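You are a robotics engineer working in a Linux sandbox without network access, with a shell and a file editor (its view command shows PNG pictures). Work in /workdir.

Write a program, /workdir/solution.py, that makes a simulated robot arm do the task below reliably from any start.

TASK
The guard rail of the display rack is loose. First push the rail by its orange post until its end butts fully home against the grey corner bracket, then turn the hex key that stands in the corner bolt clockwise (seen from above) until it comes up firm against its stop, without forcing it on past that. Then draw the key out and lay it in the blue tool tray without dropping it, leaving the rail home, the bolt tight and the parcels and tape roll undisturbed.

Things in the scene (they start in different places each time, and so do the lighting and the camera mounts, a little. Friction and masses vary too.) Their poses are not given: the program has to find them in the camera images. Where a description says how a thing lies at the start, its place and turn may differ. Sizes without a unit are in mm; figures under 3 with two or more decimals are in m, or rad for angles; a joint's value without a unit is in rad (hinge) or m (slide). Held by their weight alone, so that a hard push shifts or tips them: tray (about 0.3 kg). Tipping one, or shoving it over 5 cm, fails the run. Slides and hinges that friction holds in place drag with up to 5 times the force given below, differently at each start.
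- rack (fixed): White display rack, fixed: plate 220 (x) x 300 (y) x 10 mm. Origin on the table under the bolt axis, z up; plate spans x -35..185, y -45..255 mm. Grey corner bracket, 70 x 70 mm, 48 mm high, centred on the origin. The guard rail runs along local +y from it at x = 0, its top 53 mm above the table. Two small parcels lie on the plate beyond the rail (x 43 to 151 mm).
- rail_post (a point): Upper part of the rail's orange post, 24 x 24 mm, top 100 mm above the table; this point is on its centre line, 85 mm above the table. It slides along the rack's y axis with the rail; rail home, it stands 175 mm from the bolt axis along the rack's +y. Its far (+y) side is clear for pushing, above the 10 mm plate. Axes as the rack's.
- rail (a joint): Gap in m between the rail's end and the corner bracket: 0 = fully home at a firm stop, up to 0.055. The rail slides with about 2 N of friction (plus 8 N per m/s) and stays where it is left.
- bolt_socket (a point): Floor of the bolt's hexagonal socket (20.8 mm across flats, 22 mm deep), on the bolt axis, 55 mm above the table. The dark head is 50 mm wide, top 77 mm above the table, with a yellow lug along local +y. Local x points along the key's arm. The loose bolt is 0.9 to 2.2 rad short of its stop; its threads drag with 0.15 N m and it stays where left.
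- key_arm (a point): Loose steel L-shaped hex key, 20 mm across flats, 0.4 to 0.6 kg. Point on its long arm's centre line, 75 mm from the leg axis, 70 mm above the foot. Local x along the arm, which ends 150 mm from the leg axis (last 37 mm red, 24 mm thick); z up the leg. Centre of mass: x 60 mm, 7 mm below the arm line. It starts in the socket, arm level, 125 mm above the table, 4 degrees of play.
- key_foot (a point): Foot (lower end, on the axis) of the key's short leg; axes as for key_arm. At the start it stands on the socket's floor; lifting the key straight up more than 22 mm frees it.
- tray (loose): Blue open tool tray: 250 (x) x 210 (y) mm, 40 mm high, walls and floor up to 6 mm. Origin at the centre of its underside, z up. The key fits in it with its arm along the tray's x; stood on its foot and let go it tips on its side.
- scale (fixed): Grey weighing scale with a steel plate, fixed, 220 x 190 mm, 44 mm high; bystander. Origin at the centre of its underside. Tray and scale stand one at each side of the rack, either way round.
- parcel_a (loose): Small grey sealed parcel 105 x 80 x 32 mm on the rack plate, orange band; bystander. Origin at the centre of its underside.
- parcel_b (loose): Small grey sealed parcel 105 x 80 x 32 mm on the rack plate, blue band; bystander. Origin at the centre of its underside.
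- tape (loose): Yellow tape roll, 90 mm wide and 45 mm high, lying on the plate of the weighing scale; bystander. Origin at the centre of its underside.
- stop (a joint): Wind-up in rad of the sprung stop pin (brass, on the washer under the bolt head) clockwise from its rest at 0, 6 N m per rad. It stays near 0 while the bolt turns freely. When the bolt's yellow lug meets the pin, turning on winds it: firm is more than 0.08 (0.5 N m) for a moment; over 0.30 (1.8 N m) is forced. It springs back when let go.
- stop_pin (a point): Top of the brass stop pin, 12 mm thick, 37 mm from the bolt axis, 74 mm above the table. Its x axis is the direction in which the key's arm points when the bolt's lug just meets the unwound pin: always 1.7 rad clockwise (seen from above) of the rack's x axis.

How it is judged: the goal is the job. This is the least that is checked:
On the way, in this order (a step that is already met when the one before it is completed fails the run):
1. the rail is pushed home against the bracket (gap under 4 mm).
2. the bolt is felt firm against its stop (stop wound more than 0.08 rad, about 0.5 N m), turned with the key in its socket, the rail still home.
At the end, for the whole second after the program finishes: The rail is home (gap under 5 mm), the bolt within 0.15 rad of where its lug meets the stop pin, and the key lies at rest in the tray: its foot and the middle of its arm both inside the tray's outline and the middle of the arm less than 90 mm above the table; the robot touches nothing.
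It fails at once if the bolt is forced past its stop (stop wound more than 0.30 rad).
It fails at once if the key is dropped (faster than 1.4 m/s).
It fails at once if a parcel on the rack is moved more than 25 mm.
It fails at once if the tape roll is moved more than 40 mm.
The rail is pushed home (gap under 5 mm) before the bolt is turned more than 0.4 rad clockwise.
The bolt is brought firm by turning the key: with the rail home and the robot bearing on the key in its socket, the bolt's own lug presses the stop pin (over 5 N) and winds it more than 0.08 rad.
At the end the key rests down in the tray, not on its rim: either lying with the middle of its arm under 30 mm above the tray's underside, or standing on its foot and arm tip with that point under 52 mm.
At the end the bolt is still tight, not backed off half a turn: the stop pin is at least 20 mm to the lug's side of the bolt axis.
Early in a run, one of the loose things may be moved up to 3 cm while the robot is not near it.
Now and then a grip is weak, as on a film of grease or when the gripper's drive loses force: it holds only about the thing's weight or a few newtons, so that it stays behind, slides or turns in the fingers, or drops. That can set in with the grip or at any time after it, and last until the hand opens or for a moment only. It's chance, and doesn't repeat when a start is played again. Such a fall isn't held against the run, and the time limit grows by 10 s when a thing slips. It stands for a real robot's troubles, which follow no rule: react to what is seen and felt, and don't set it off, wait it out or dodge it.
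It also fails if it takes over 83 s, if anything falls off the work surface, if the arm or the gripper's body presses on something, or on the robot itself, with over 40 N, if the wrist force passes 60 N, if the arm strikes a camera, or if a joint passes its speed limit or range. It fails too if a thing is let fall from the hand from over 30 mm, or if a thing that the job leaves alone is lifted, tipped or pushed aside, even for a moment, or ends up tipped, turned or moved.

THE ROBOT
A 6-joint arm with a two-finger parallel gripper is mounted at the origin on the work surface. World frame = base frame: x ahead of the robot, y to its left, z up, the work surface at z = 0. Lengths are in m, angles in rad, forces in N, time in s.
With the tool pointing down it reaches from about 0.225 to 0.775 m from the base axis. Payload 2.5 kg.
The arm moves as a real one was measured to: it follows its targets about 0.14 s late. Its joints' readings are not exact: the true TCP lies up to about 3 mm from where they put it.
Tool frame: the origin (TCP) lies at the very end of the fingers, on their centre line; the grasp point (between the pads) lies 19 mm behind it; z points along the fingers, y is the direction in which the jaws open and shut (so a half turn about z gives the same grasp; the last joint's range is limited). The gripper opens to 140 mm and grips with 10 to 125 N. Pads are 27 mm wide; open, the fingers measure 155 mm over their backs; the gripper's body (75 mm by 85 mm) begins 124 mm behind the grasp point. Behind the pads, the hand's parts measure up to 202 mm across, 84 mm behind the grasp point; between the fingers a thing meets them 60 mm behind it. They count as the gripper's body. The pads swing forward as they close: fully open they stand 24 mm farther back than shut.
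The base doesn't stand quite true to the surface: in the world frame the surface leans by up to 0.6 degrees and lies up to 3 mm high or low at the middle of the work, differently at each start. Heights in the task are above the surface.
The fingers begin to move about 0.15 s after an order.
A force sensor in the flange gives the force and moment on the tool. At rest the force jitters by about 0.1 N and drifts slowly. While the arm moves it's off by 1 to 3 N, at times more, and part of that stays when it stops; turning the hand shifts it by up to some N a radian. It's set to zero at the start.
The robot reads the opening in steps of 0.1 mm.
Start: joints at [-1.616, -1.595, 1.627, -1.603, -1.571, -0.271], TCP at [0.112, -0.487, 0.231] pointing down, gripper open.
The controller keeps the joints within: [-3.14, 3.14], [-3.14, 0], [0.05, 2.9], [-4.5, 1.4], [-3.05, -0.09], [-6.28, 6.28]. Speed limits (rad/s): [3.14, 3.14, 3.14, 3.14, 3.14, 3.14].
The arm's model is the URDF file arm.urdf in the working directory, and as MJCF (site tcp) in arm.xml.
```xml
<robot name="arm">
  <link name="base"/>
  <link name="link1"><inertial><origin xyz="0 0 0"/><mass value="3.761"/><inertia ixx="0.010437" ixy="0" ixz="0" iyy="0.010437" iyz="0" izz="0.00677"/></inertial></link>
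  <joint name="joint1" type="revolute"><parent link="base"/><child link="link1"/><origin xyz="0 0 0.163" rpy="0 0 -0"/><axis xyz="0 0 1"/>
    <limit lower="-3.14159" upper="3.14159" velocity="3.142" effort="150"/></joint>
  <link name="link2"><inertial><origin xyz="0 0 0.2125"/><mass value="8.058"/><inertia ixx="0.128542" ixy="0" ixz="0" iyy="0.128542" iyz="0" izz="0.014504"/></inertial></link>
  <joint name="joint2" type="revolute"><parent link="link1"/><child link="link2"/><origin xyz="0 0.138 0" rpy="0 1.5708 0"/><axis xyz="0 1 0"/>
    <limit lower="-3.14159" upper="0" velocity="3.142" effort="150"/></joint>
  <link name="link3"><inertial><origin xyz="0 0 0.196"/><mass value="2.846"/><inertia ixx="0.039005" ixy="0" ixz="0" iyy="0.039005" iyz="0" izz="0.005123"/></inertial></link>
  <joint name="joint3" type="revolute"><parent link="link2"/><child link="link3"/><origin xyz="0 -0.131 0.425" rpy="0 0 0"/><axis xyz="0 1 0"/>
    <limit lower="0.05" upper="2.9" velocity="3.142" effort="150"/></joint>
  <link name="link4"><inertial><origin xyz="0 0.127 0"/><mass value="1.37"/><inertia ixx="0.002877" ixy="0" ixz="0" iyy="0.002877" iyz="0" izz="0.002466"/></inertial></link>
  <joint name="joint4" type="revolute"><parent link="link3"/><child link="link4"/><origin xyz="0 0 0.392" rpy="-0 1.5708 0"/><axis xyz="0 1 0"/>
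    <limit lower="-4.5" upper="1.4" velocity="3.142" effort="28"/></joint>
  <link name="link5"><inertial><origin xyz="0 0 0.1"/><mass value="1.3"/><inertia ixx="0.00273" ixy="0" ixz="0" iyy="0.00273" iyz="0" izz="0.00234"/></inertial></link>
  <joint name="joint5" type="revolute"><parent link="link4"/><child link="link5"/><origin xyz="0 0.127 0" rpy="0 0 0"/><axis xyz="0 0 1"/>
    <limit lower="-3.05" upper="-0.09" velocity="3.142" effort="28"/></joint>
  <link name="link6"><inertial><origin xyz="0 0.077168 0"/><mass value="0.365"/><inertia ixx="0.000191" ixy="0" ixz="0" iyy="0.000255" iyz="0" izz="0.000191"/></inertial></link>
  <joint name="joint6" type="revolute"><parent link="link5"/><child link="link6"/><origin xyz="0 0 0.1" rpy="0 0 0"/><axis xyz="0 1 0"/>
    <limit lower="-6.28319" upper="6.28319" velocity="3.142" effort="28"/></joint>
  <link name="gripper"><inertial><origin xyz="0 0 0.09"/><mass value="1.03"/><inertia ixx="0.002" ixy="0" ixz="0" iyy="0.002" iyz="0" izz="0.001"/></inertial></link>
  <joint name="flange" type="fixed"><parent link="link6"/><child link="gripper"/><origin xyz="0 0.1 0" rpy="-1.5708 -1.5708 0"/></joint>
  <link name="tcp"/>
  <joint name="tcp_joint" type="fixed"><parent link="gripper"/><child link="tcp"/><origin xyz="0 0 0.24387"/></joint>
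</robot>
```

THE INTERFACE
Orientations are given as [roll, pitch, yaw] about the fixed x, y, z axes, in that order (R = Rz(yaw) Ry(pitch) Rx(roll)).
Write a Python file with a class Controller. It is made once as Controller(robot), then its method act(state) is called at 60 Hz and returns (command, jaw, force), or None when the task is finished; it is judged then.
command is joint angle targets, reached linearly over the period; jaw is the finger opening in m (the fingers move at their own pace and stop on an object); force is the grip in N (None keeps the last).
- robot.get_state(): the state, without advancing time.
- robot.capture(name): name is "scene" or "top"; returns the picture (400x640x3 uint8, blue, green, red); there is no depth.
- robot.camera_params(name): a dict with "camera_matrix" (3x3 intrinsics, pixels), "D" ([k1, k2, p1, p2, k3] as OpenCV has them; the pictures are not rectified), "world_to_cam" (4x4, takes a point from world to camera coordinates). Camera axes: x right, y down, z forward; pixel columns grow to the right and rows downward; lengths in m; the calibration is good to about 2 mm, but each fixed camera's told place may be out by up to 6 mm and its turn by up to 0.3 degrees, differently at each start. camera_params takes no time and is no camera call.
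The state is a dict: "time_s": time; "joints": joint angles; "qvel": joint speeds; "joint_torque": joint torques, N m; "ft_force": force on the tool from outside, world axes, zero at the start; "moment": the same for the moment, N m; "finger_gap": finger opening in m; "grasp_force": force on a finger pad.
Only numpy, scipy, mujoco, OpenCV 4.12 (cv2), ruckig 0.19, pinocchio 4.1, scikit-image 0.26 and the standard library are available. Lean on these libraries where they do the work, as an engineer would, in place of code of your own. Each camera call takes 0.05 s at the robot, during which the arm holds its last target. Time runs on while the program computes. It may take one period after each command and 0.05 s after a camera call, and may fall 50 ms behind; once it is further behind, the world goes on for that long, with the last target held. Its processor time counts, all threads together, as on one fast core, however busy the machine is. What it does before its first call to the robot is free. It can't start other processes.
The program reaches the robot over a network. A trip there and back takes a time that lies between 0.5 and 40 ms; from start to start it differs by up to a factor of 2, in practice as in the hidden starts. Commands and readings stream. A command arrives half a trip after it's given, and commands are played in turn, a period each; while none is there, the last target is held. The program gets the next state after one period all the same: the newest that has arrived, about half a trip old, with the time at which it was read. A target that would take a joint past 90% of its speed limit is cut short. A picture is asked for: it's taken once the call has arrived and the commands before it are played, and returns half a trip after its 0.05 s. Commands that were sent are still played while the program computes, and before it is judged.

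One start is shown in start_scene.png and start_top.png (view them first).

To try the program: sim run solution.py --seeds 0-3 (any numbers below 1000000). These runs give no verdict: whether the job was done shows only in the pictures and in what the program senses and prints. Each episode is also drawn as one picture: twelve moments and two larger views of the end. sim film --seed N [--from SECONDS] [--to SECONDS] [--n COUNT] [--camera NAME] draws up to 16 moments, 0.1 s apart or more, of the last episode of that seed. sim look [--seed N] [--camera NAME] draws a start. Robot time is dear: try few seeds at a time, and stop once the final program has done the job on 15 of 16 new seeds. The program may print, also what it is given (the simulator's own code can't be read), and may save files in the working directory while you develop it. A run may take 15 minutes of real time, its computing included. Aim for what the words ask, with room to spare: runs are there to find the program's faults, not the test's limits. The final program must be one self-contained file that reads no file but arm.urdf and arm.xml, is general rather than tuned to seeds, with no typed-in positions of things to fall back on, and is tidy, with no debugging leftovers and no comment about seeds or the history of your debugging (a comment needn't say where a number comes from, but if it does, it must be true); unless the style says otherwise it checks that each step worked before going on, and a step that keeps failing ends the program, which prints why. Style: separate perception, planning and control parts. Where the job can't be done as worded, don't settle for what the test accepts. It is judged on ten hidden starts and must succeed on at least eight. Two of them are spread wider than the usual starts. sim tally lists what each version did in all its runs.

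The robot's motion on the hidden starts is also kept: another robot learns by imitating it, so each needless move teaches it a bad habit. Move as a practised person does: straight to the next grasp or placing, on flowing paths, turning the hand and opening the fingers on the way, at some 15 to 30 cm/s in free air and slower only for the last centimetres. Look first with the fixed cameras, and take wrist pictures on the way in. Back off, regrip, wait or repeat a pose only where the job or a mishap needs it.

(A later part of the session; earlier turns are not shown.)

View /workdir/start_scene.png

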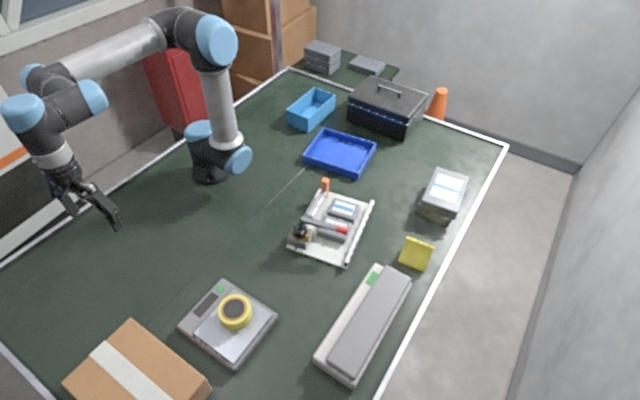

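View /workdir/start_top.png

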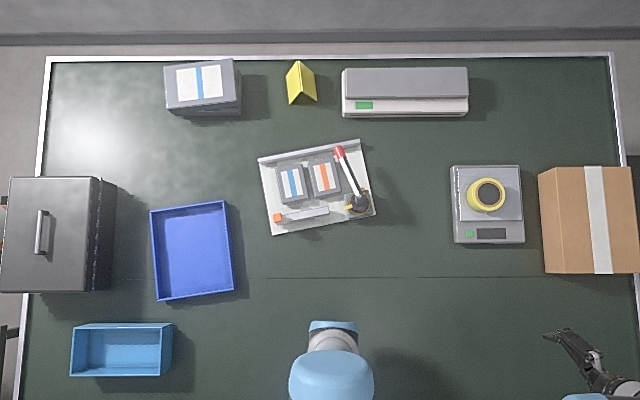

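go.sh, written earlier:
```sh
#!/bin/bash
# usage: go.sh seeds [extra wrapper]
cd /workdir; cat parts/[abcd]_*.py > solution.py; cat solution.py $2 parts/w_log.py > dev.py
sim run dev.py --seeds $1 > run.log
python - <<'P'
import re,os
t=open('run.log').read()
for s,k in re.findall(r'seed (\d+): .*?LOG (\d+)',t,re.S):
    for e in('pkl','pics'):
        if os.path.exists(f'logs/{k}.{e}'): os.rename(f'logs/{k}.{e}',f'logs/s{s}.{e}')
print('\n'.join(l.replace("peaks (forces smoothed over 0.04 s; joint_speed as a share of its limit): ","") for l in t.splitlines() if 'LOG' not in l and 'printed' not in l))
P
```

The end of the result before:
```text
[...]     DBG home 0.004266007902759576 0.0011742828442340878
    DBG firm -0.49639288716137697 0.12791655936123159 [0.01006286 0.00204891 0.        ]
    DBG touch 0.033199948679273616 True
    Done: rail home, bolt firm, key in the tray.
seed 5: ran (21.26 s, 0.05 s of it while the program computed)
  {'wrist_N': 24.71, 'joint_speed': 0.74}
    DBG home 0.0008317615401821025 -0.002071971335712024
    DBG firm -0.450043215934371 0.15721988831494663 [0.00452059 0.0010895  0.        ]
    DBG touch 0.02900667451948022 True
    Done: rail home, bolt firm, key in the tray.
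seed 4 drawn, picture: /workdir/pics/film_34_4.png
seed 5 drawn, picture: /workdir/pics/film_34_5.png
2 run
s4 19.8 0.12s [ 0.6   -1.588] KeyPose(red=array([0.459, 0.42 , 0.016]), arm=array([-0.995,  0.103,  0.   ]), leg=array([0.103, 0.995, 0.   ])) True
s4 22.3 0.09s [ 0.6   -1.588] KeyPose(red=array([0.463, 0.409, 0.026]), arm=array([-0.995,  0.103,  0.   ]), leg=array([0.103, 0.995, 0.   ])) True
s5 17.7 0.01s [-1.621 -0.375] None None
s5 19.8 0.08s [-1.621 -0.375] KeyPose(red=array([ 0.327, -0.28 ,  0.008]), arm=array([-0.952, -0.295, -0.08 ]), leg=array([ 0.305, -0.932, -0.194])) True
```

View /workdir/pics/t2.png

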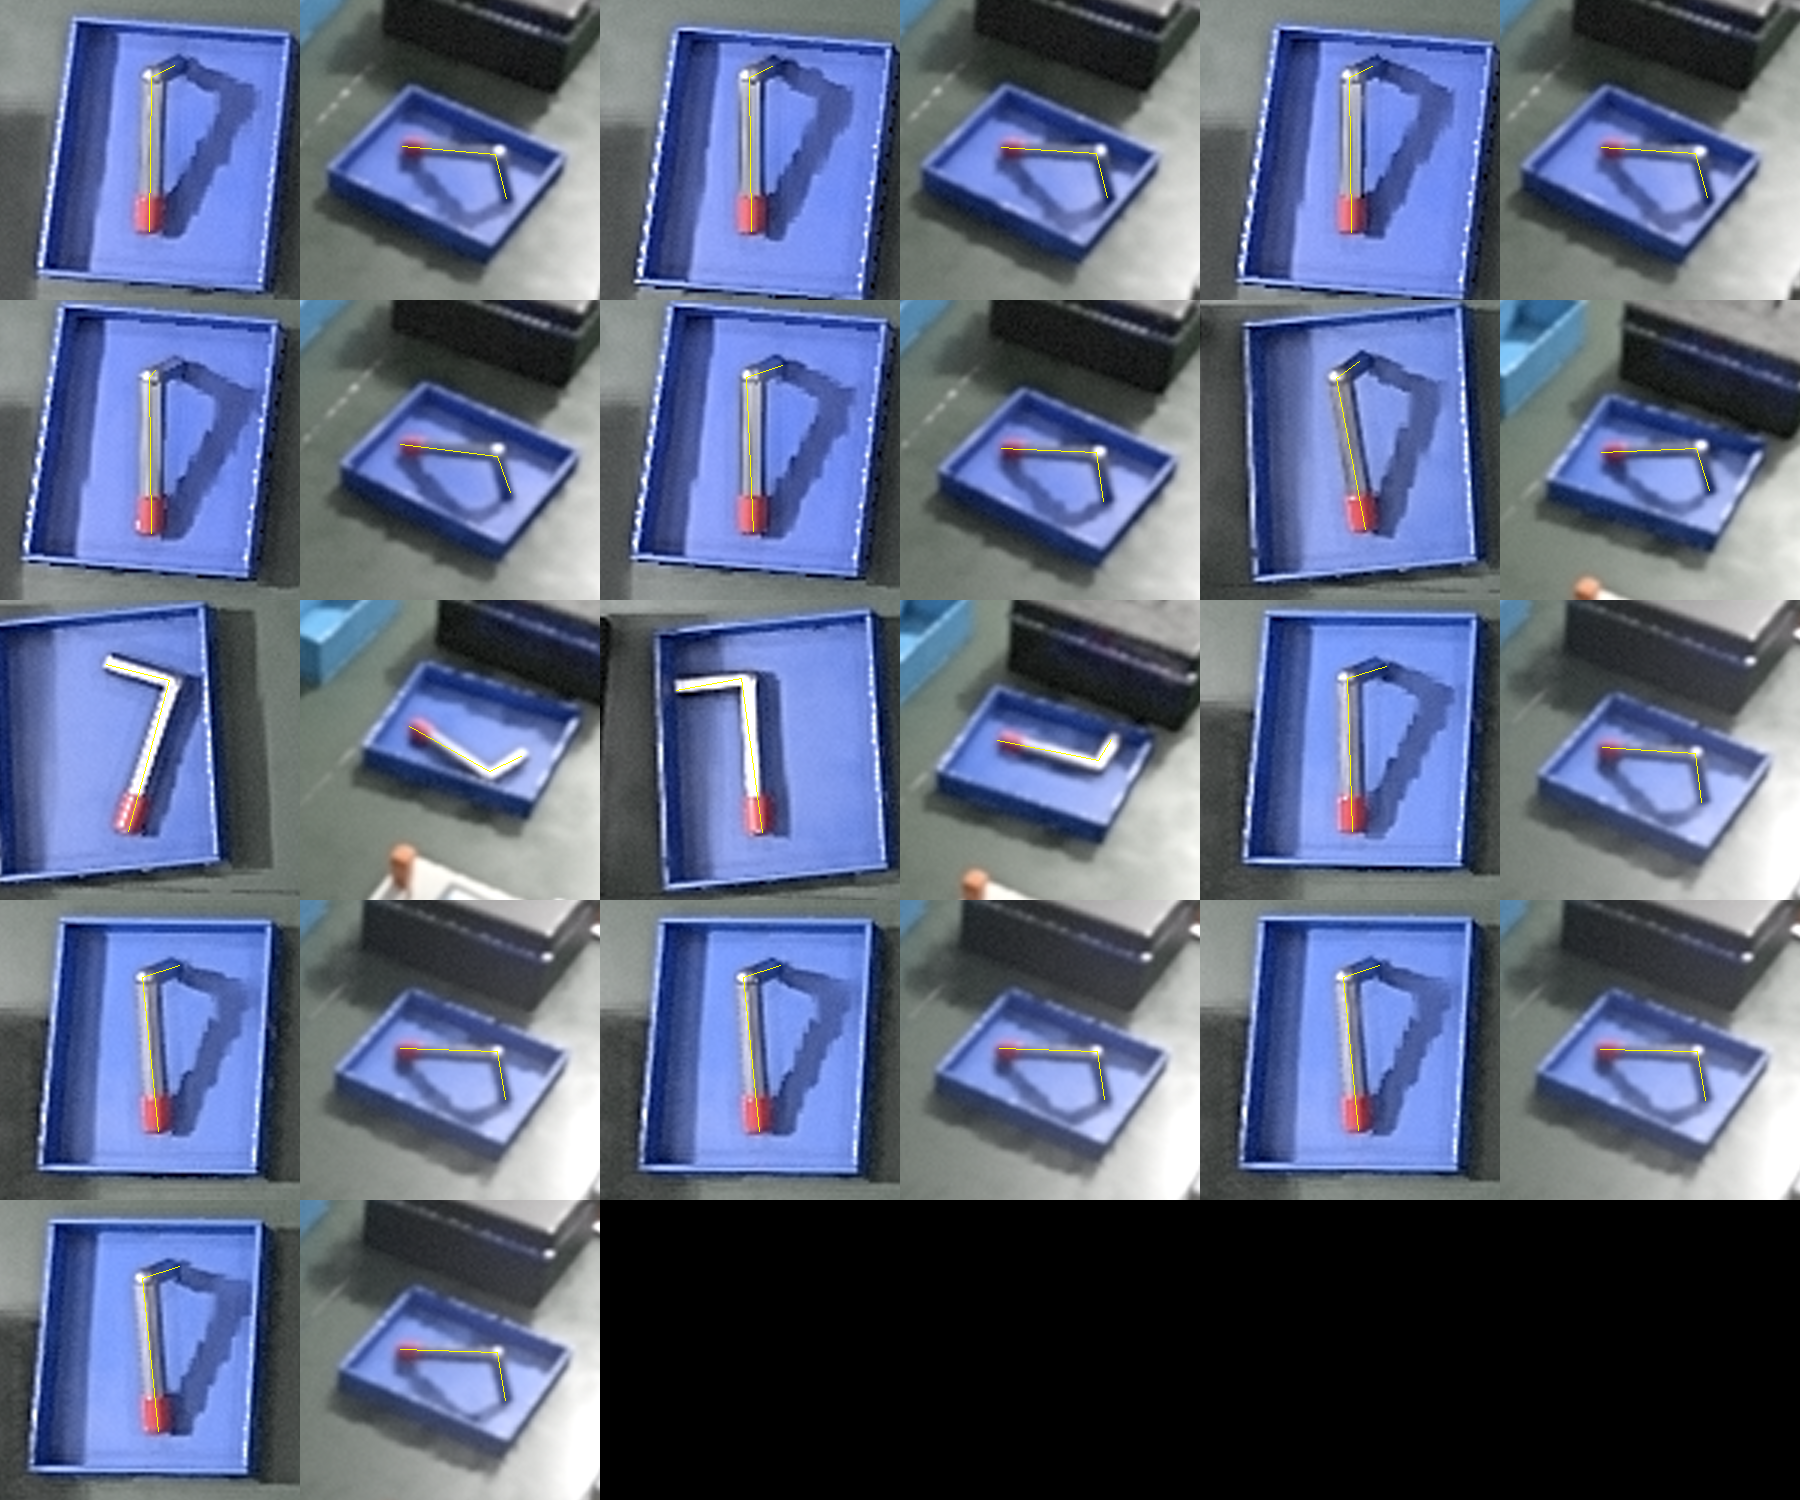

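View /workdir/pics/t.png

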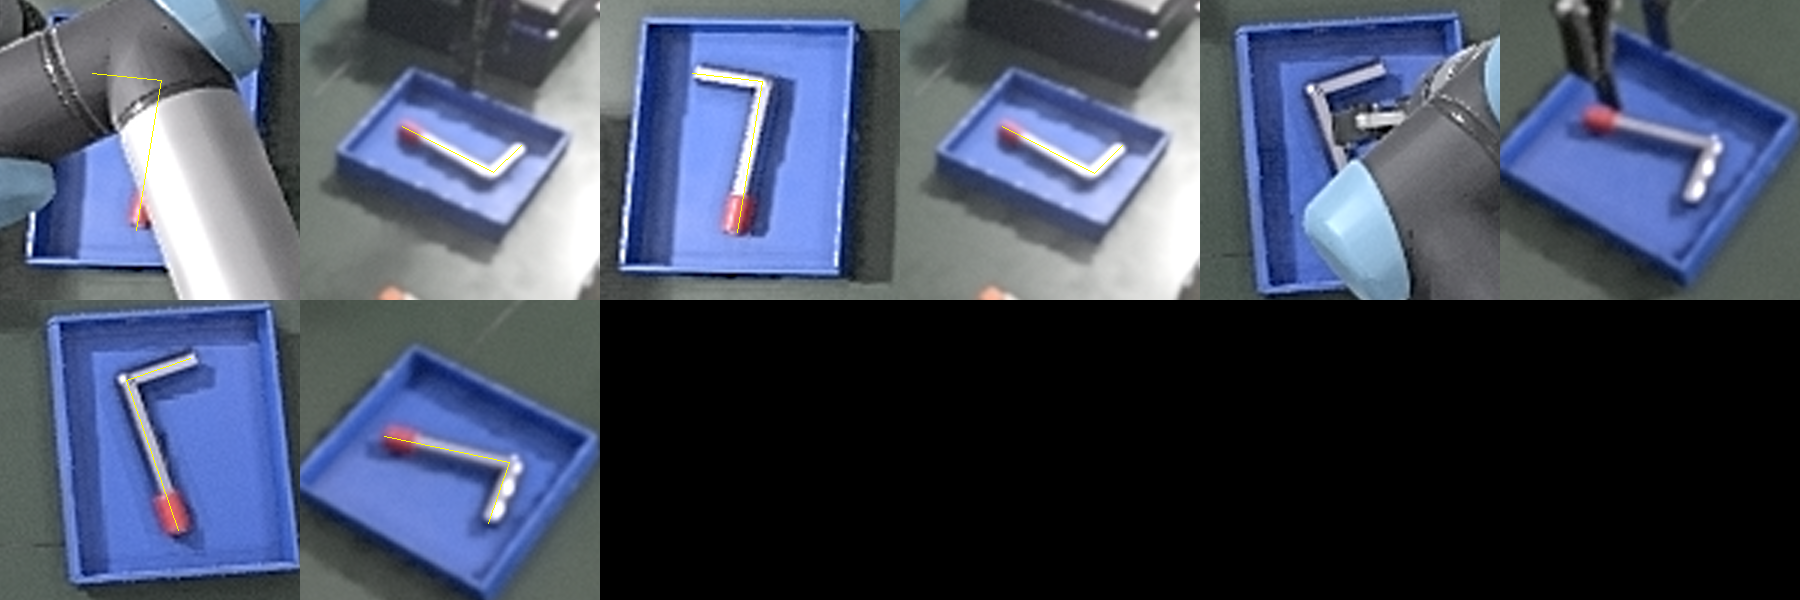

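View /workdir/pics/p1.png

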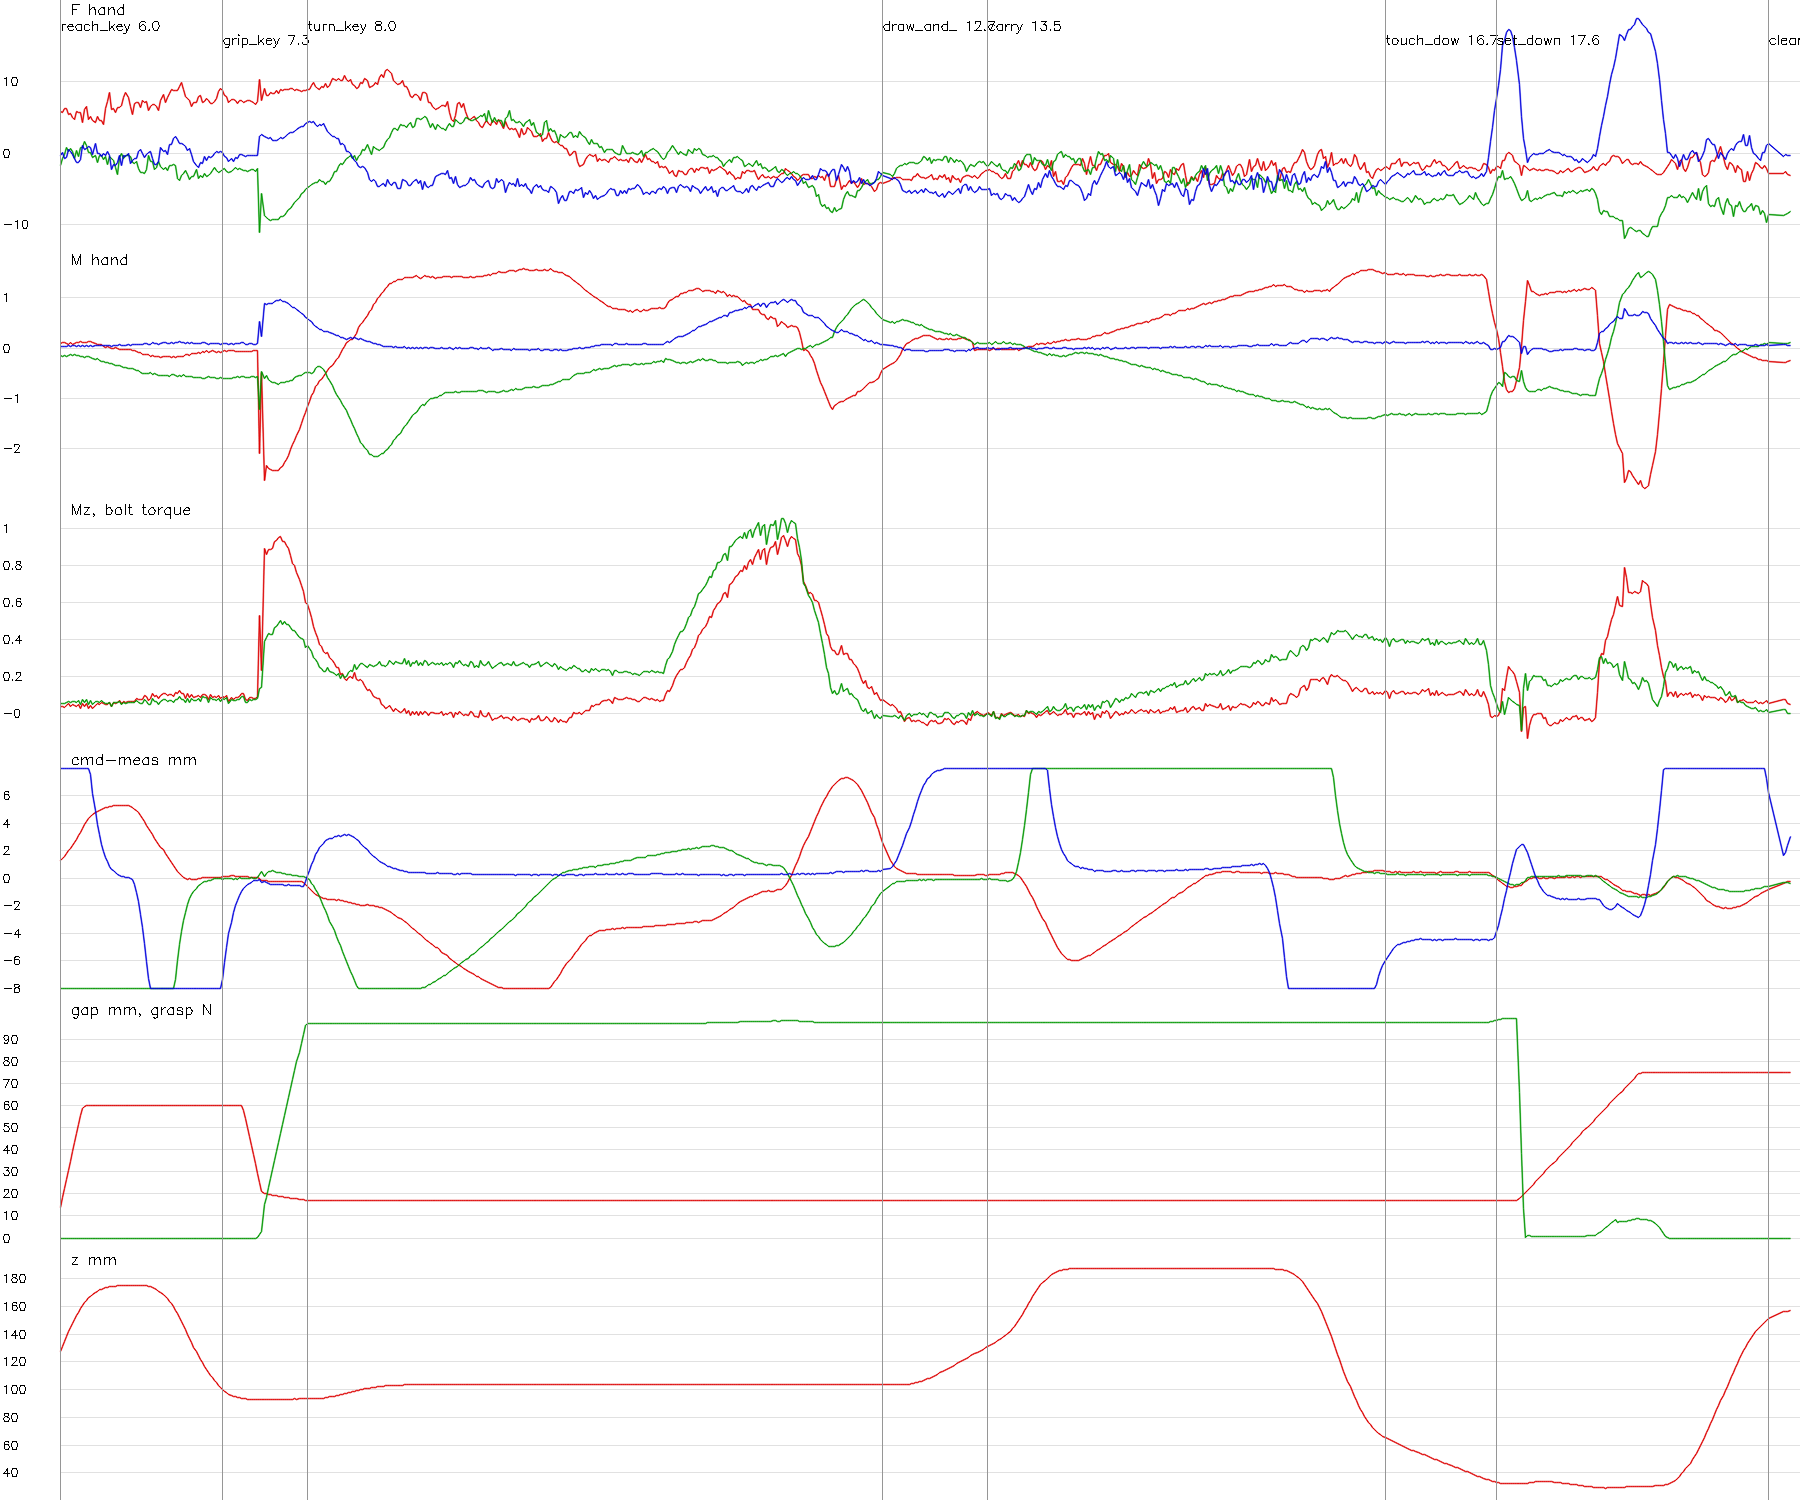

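```bash
cd /workdir; cat > parts/x_mode.py <<'E'

_tk=Job.turn_key
def _t(s):
    h=s.hand
    yield from _tk(s)
    for name,press,tang,droop in (('seated',4,0,0),('lever',4,1,0),('droop',4,0,.18),('lever+droop',4,1,.18)):
        def step(tq):
            f=h.side_force()-tang*np.clip(tq,0,1.5)/.06*heading(s.angle+np.pi/2)*.7
            s.centre=s.centre+(YIELDING*f+.0005*(h.wrench[2]-press)*UP)*PERIOD
            s.droop+=np.clip(droop-s.droop,-.005,.005)
            h.pose=key_grasp(s.centre,s.angle,s.droop)
        for _ in range(60): step(0); yield
        out=[];i=0
        while s.angle>s.stop-.5:
            tq=h.torque_about_bolt(s.angle)
            # wrench about the bolt axis from the moments, tilt included
            a=attitude(h.actual)[:,2]; w=h.actual[:3]+WRIST*a-s.centre; tq=h.wrench[5]+np.cross(level(w),h.side_force())[2]
            if i%12==0: out.append('%.2f:%.2f'%(h.actual[3]-s.stop,tq))
            if tq>1.4: break
            s.angle-=.25/60; i+=1; step(tq); yield
        print(name,' '.join(out),'dz %.1f'%(s.centre[2]*1e3),'Fz %.1f'%h.wrench[2],'Ft %.1f'%(h.side_force()@heading(s.angle+np.pi/2)))
        v=View(s.robot,'top');View(s.robot,'scene')
        for p in v.red_spots(): print('   red angle vs stop',wrap(bearing(v.at_height(p,.12)-s.rack.world([0,0,0]))-s.stop).round(2),'hand',(s.angle-s.stop).round(2))
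        while s.angle<s.stop: s.angle+=.5/60; step(h.torque_about_bolt(s.angle)); yield
    raise Failure('exp')
Job.turn_key=_t
E
./go.sh 4-5 parts/x_mode.py
```

```text
seed 4: ran (30.48 s)
  {'wrist_N': 21.86, 'joint_speed': 0.3}
    DBG home 0.004272245138662435 0.0011834617784617237
    DBG firm -0.4909414735587059 0.1266974130395282 [0.01006421 0.0020494  0.        ]
    seated -0.00:-0.13 -0.02:-0.12 -0.07:-0.10 -0.12:-0.00 -0.17:0.21 -0.22:0.35 -0.27:0.50 -0.32:0.61 -0.37:0.74 -0.42:0.83 dz -1.6 Fz 3.7 Ft 1.2
    lever 0.01:-0.13 -0.01:-0.10 -0.06:-0.09 -0.11:-0.03 -0.16:0.17 -0.21:0.34 -0.26:0.49 -0.31:0.63 -0.36:0.77 -0.41:0.88 -0.46:0.99 dz -2.3 Fz 2.4 Ft 10.9
    droop 0.01:-0.19 -0.01:-0.03 -0.06:0.14 -0.11:0.25 -0.16:0.36 -0.21:0.51 -0.26:0.66 -0.31:0.80 -0.36:0.94 -0.41:1.03 -0.46:1.10 dz 0.1 Fz 5.3 Ft 1.4
    lever+droop 0.01:-0.23 -0.01:0.00 -0.06:0.13 -0.11:0.26 -0.16:0.37 -0.21:0.54 -0.26:0.71 -0.31:0.87 -0.36:1.00 -0.41:1.12 -0.46:1.21 dz -0.8 Fz 2.7 Ft 14.0
    Stopped: exp
seed 5: ran (29.27 s)
  {'wrist_N': 24.69, 'joint_speed': 0.3}
    DBG home 0.000826410301666641 -0.002096380462429266
    DBG firm -0.4430070526428682 0.14469332518006203 [0.00445797 0.00112373 0.        ]
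    seated -0.00:-0.02 -0.02:-0.01 -0.06:-0.03 -0.11:0.01 -0.16:0.26 -0.21:0.40 -0.26:0.54 -0.31:0.68 -0.36:0.81 -0.41:0.91 dz -1.6 Fz 3.7 Ft 1.2
    lever 0.01:-0.06 -0.01:-0.01 -0.06:-0.01 -0.11:-0.01 -0.16:0.25 -0.21:0.40 -0.26:0.55 -0.31:0.70 -0.36:0.83 -0.41:0.97 -0.46:1.08 dz -2.4 Fz 2.6 Ft 12.0
    droop 0.01:-0.14 -0.01:-0.01 -0.06:0.11 -0.11:0.25 -0.16:0.38 -0.21:0.51 -0.26:0.65 -0.31:0.76 -0.36:0.90 -0.40:1.00 -0.45:1.07 dz 0.1 Fz 5.0 Ft 1.3
    lever+droop 0.01:-0.19 -0.01:0.02 -0.06:0.14 -0.11:0.27 -0.16:0.41 -0.21:0.55 -0.26:0.70 -0.31:0.84 -0.36:1.00 -0.41:1.13 -0.46:1.18 dz -0.9 Fz 4.1 Ft 13.2
    Stopped: exp
seed 4 drawn, picture: /workdir/pics/film_36_4.png
seed 5 drawn, picture: /workdir/pics/film_36_5.png
2 run
```

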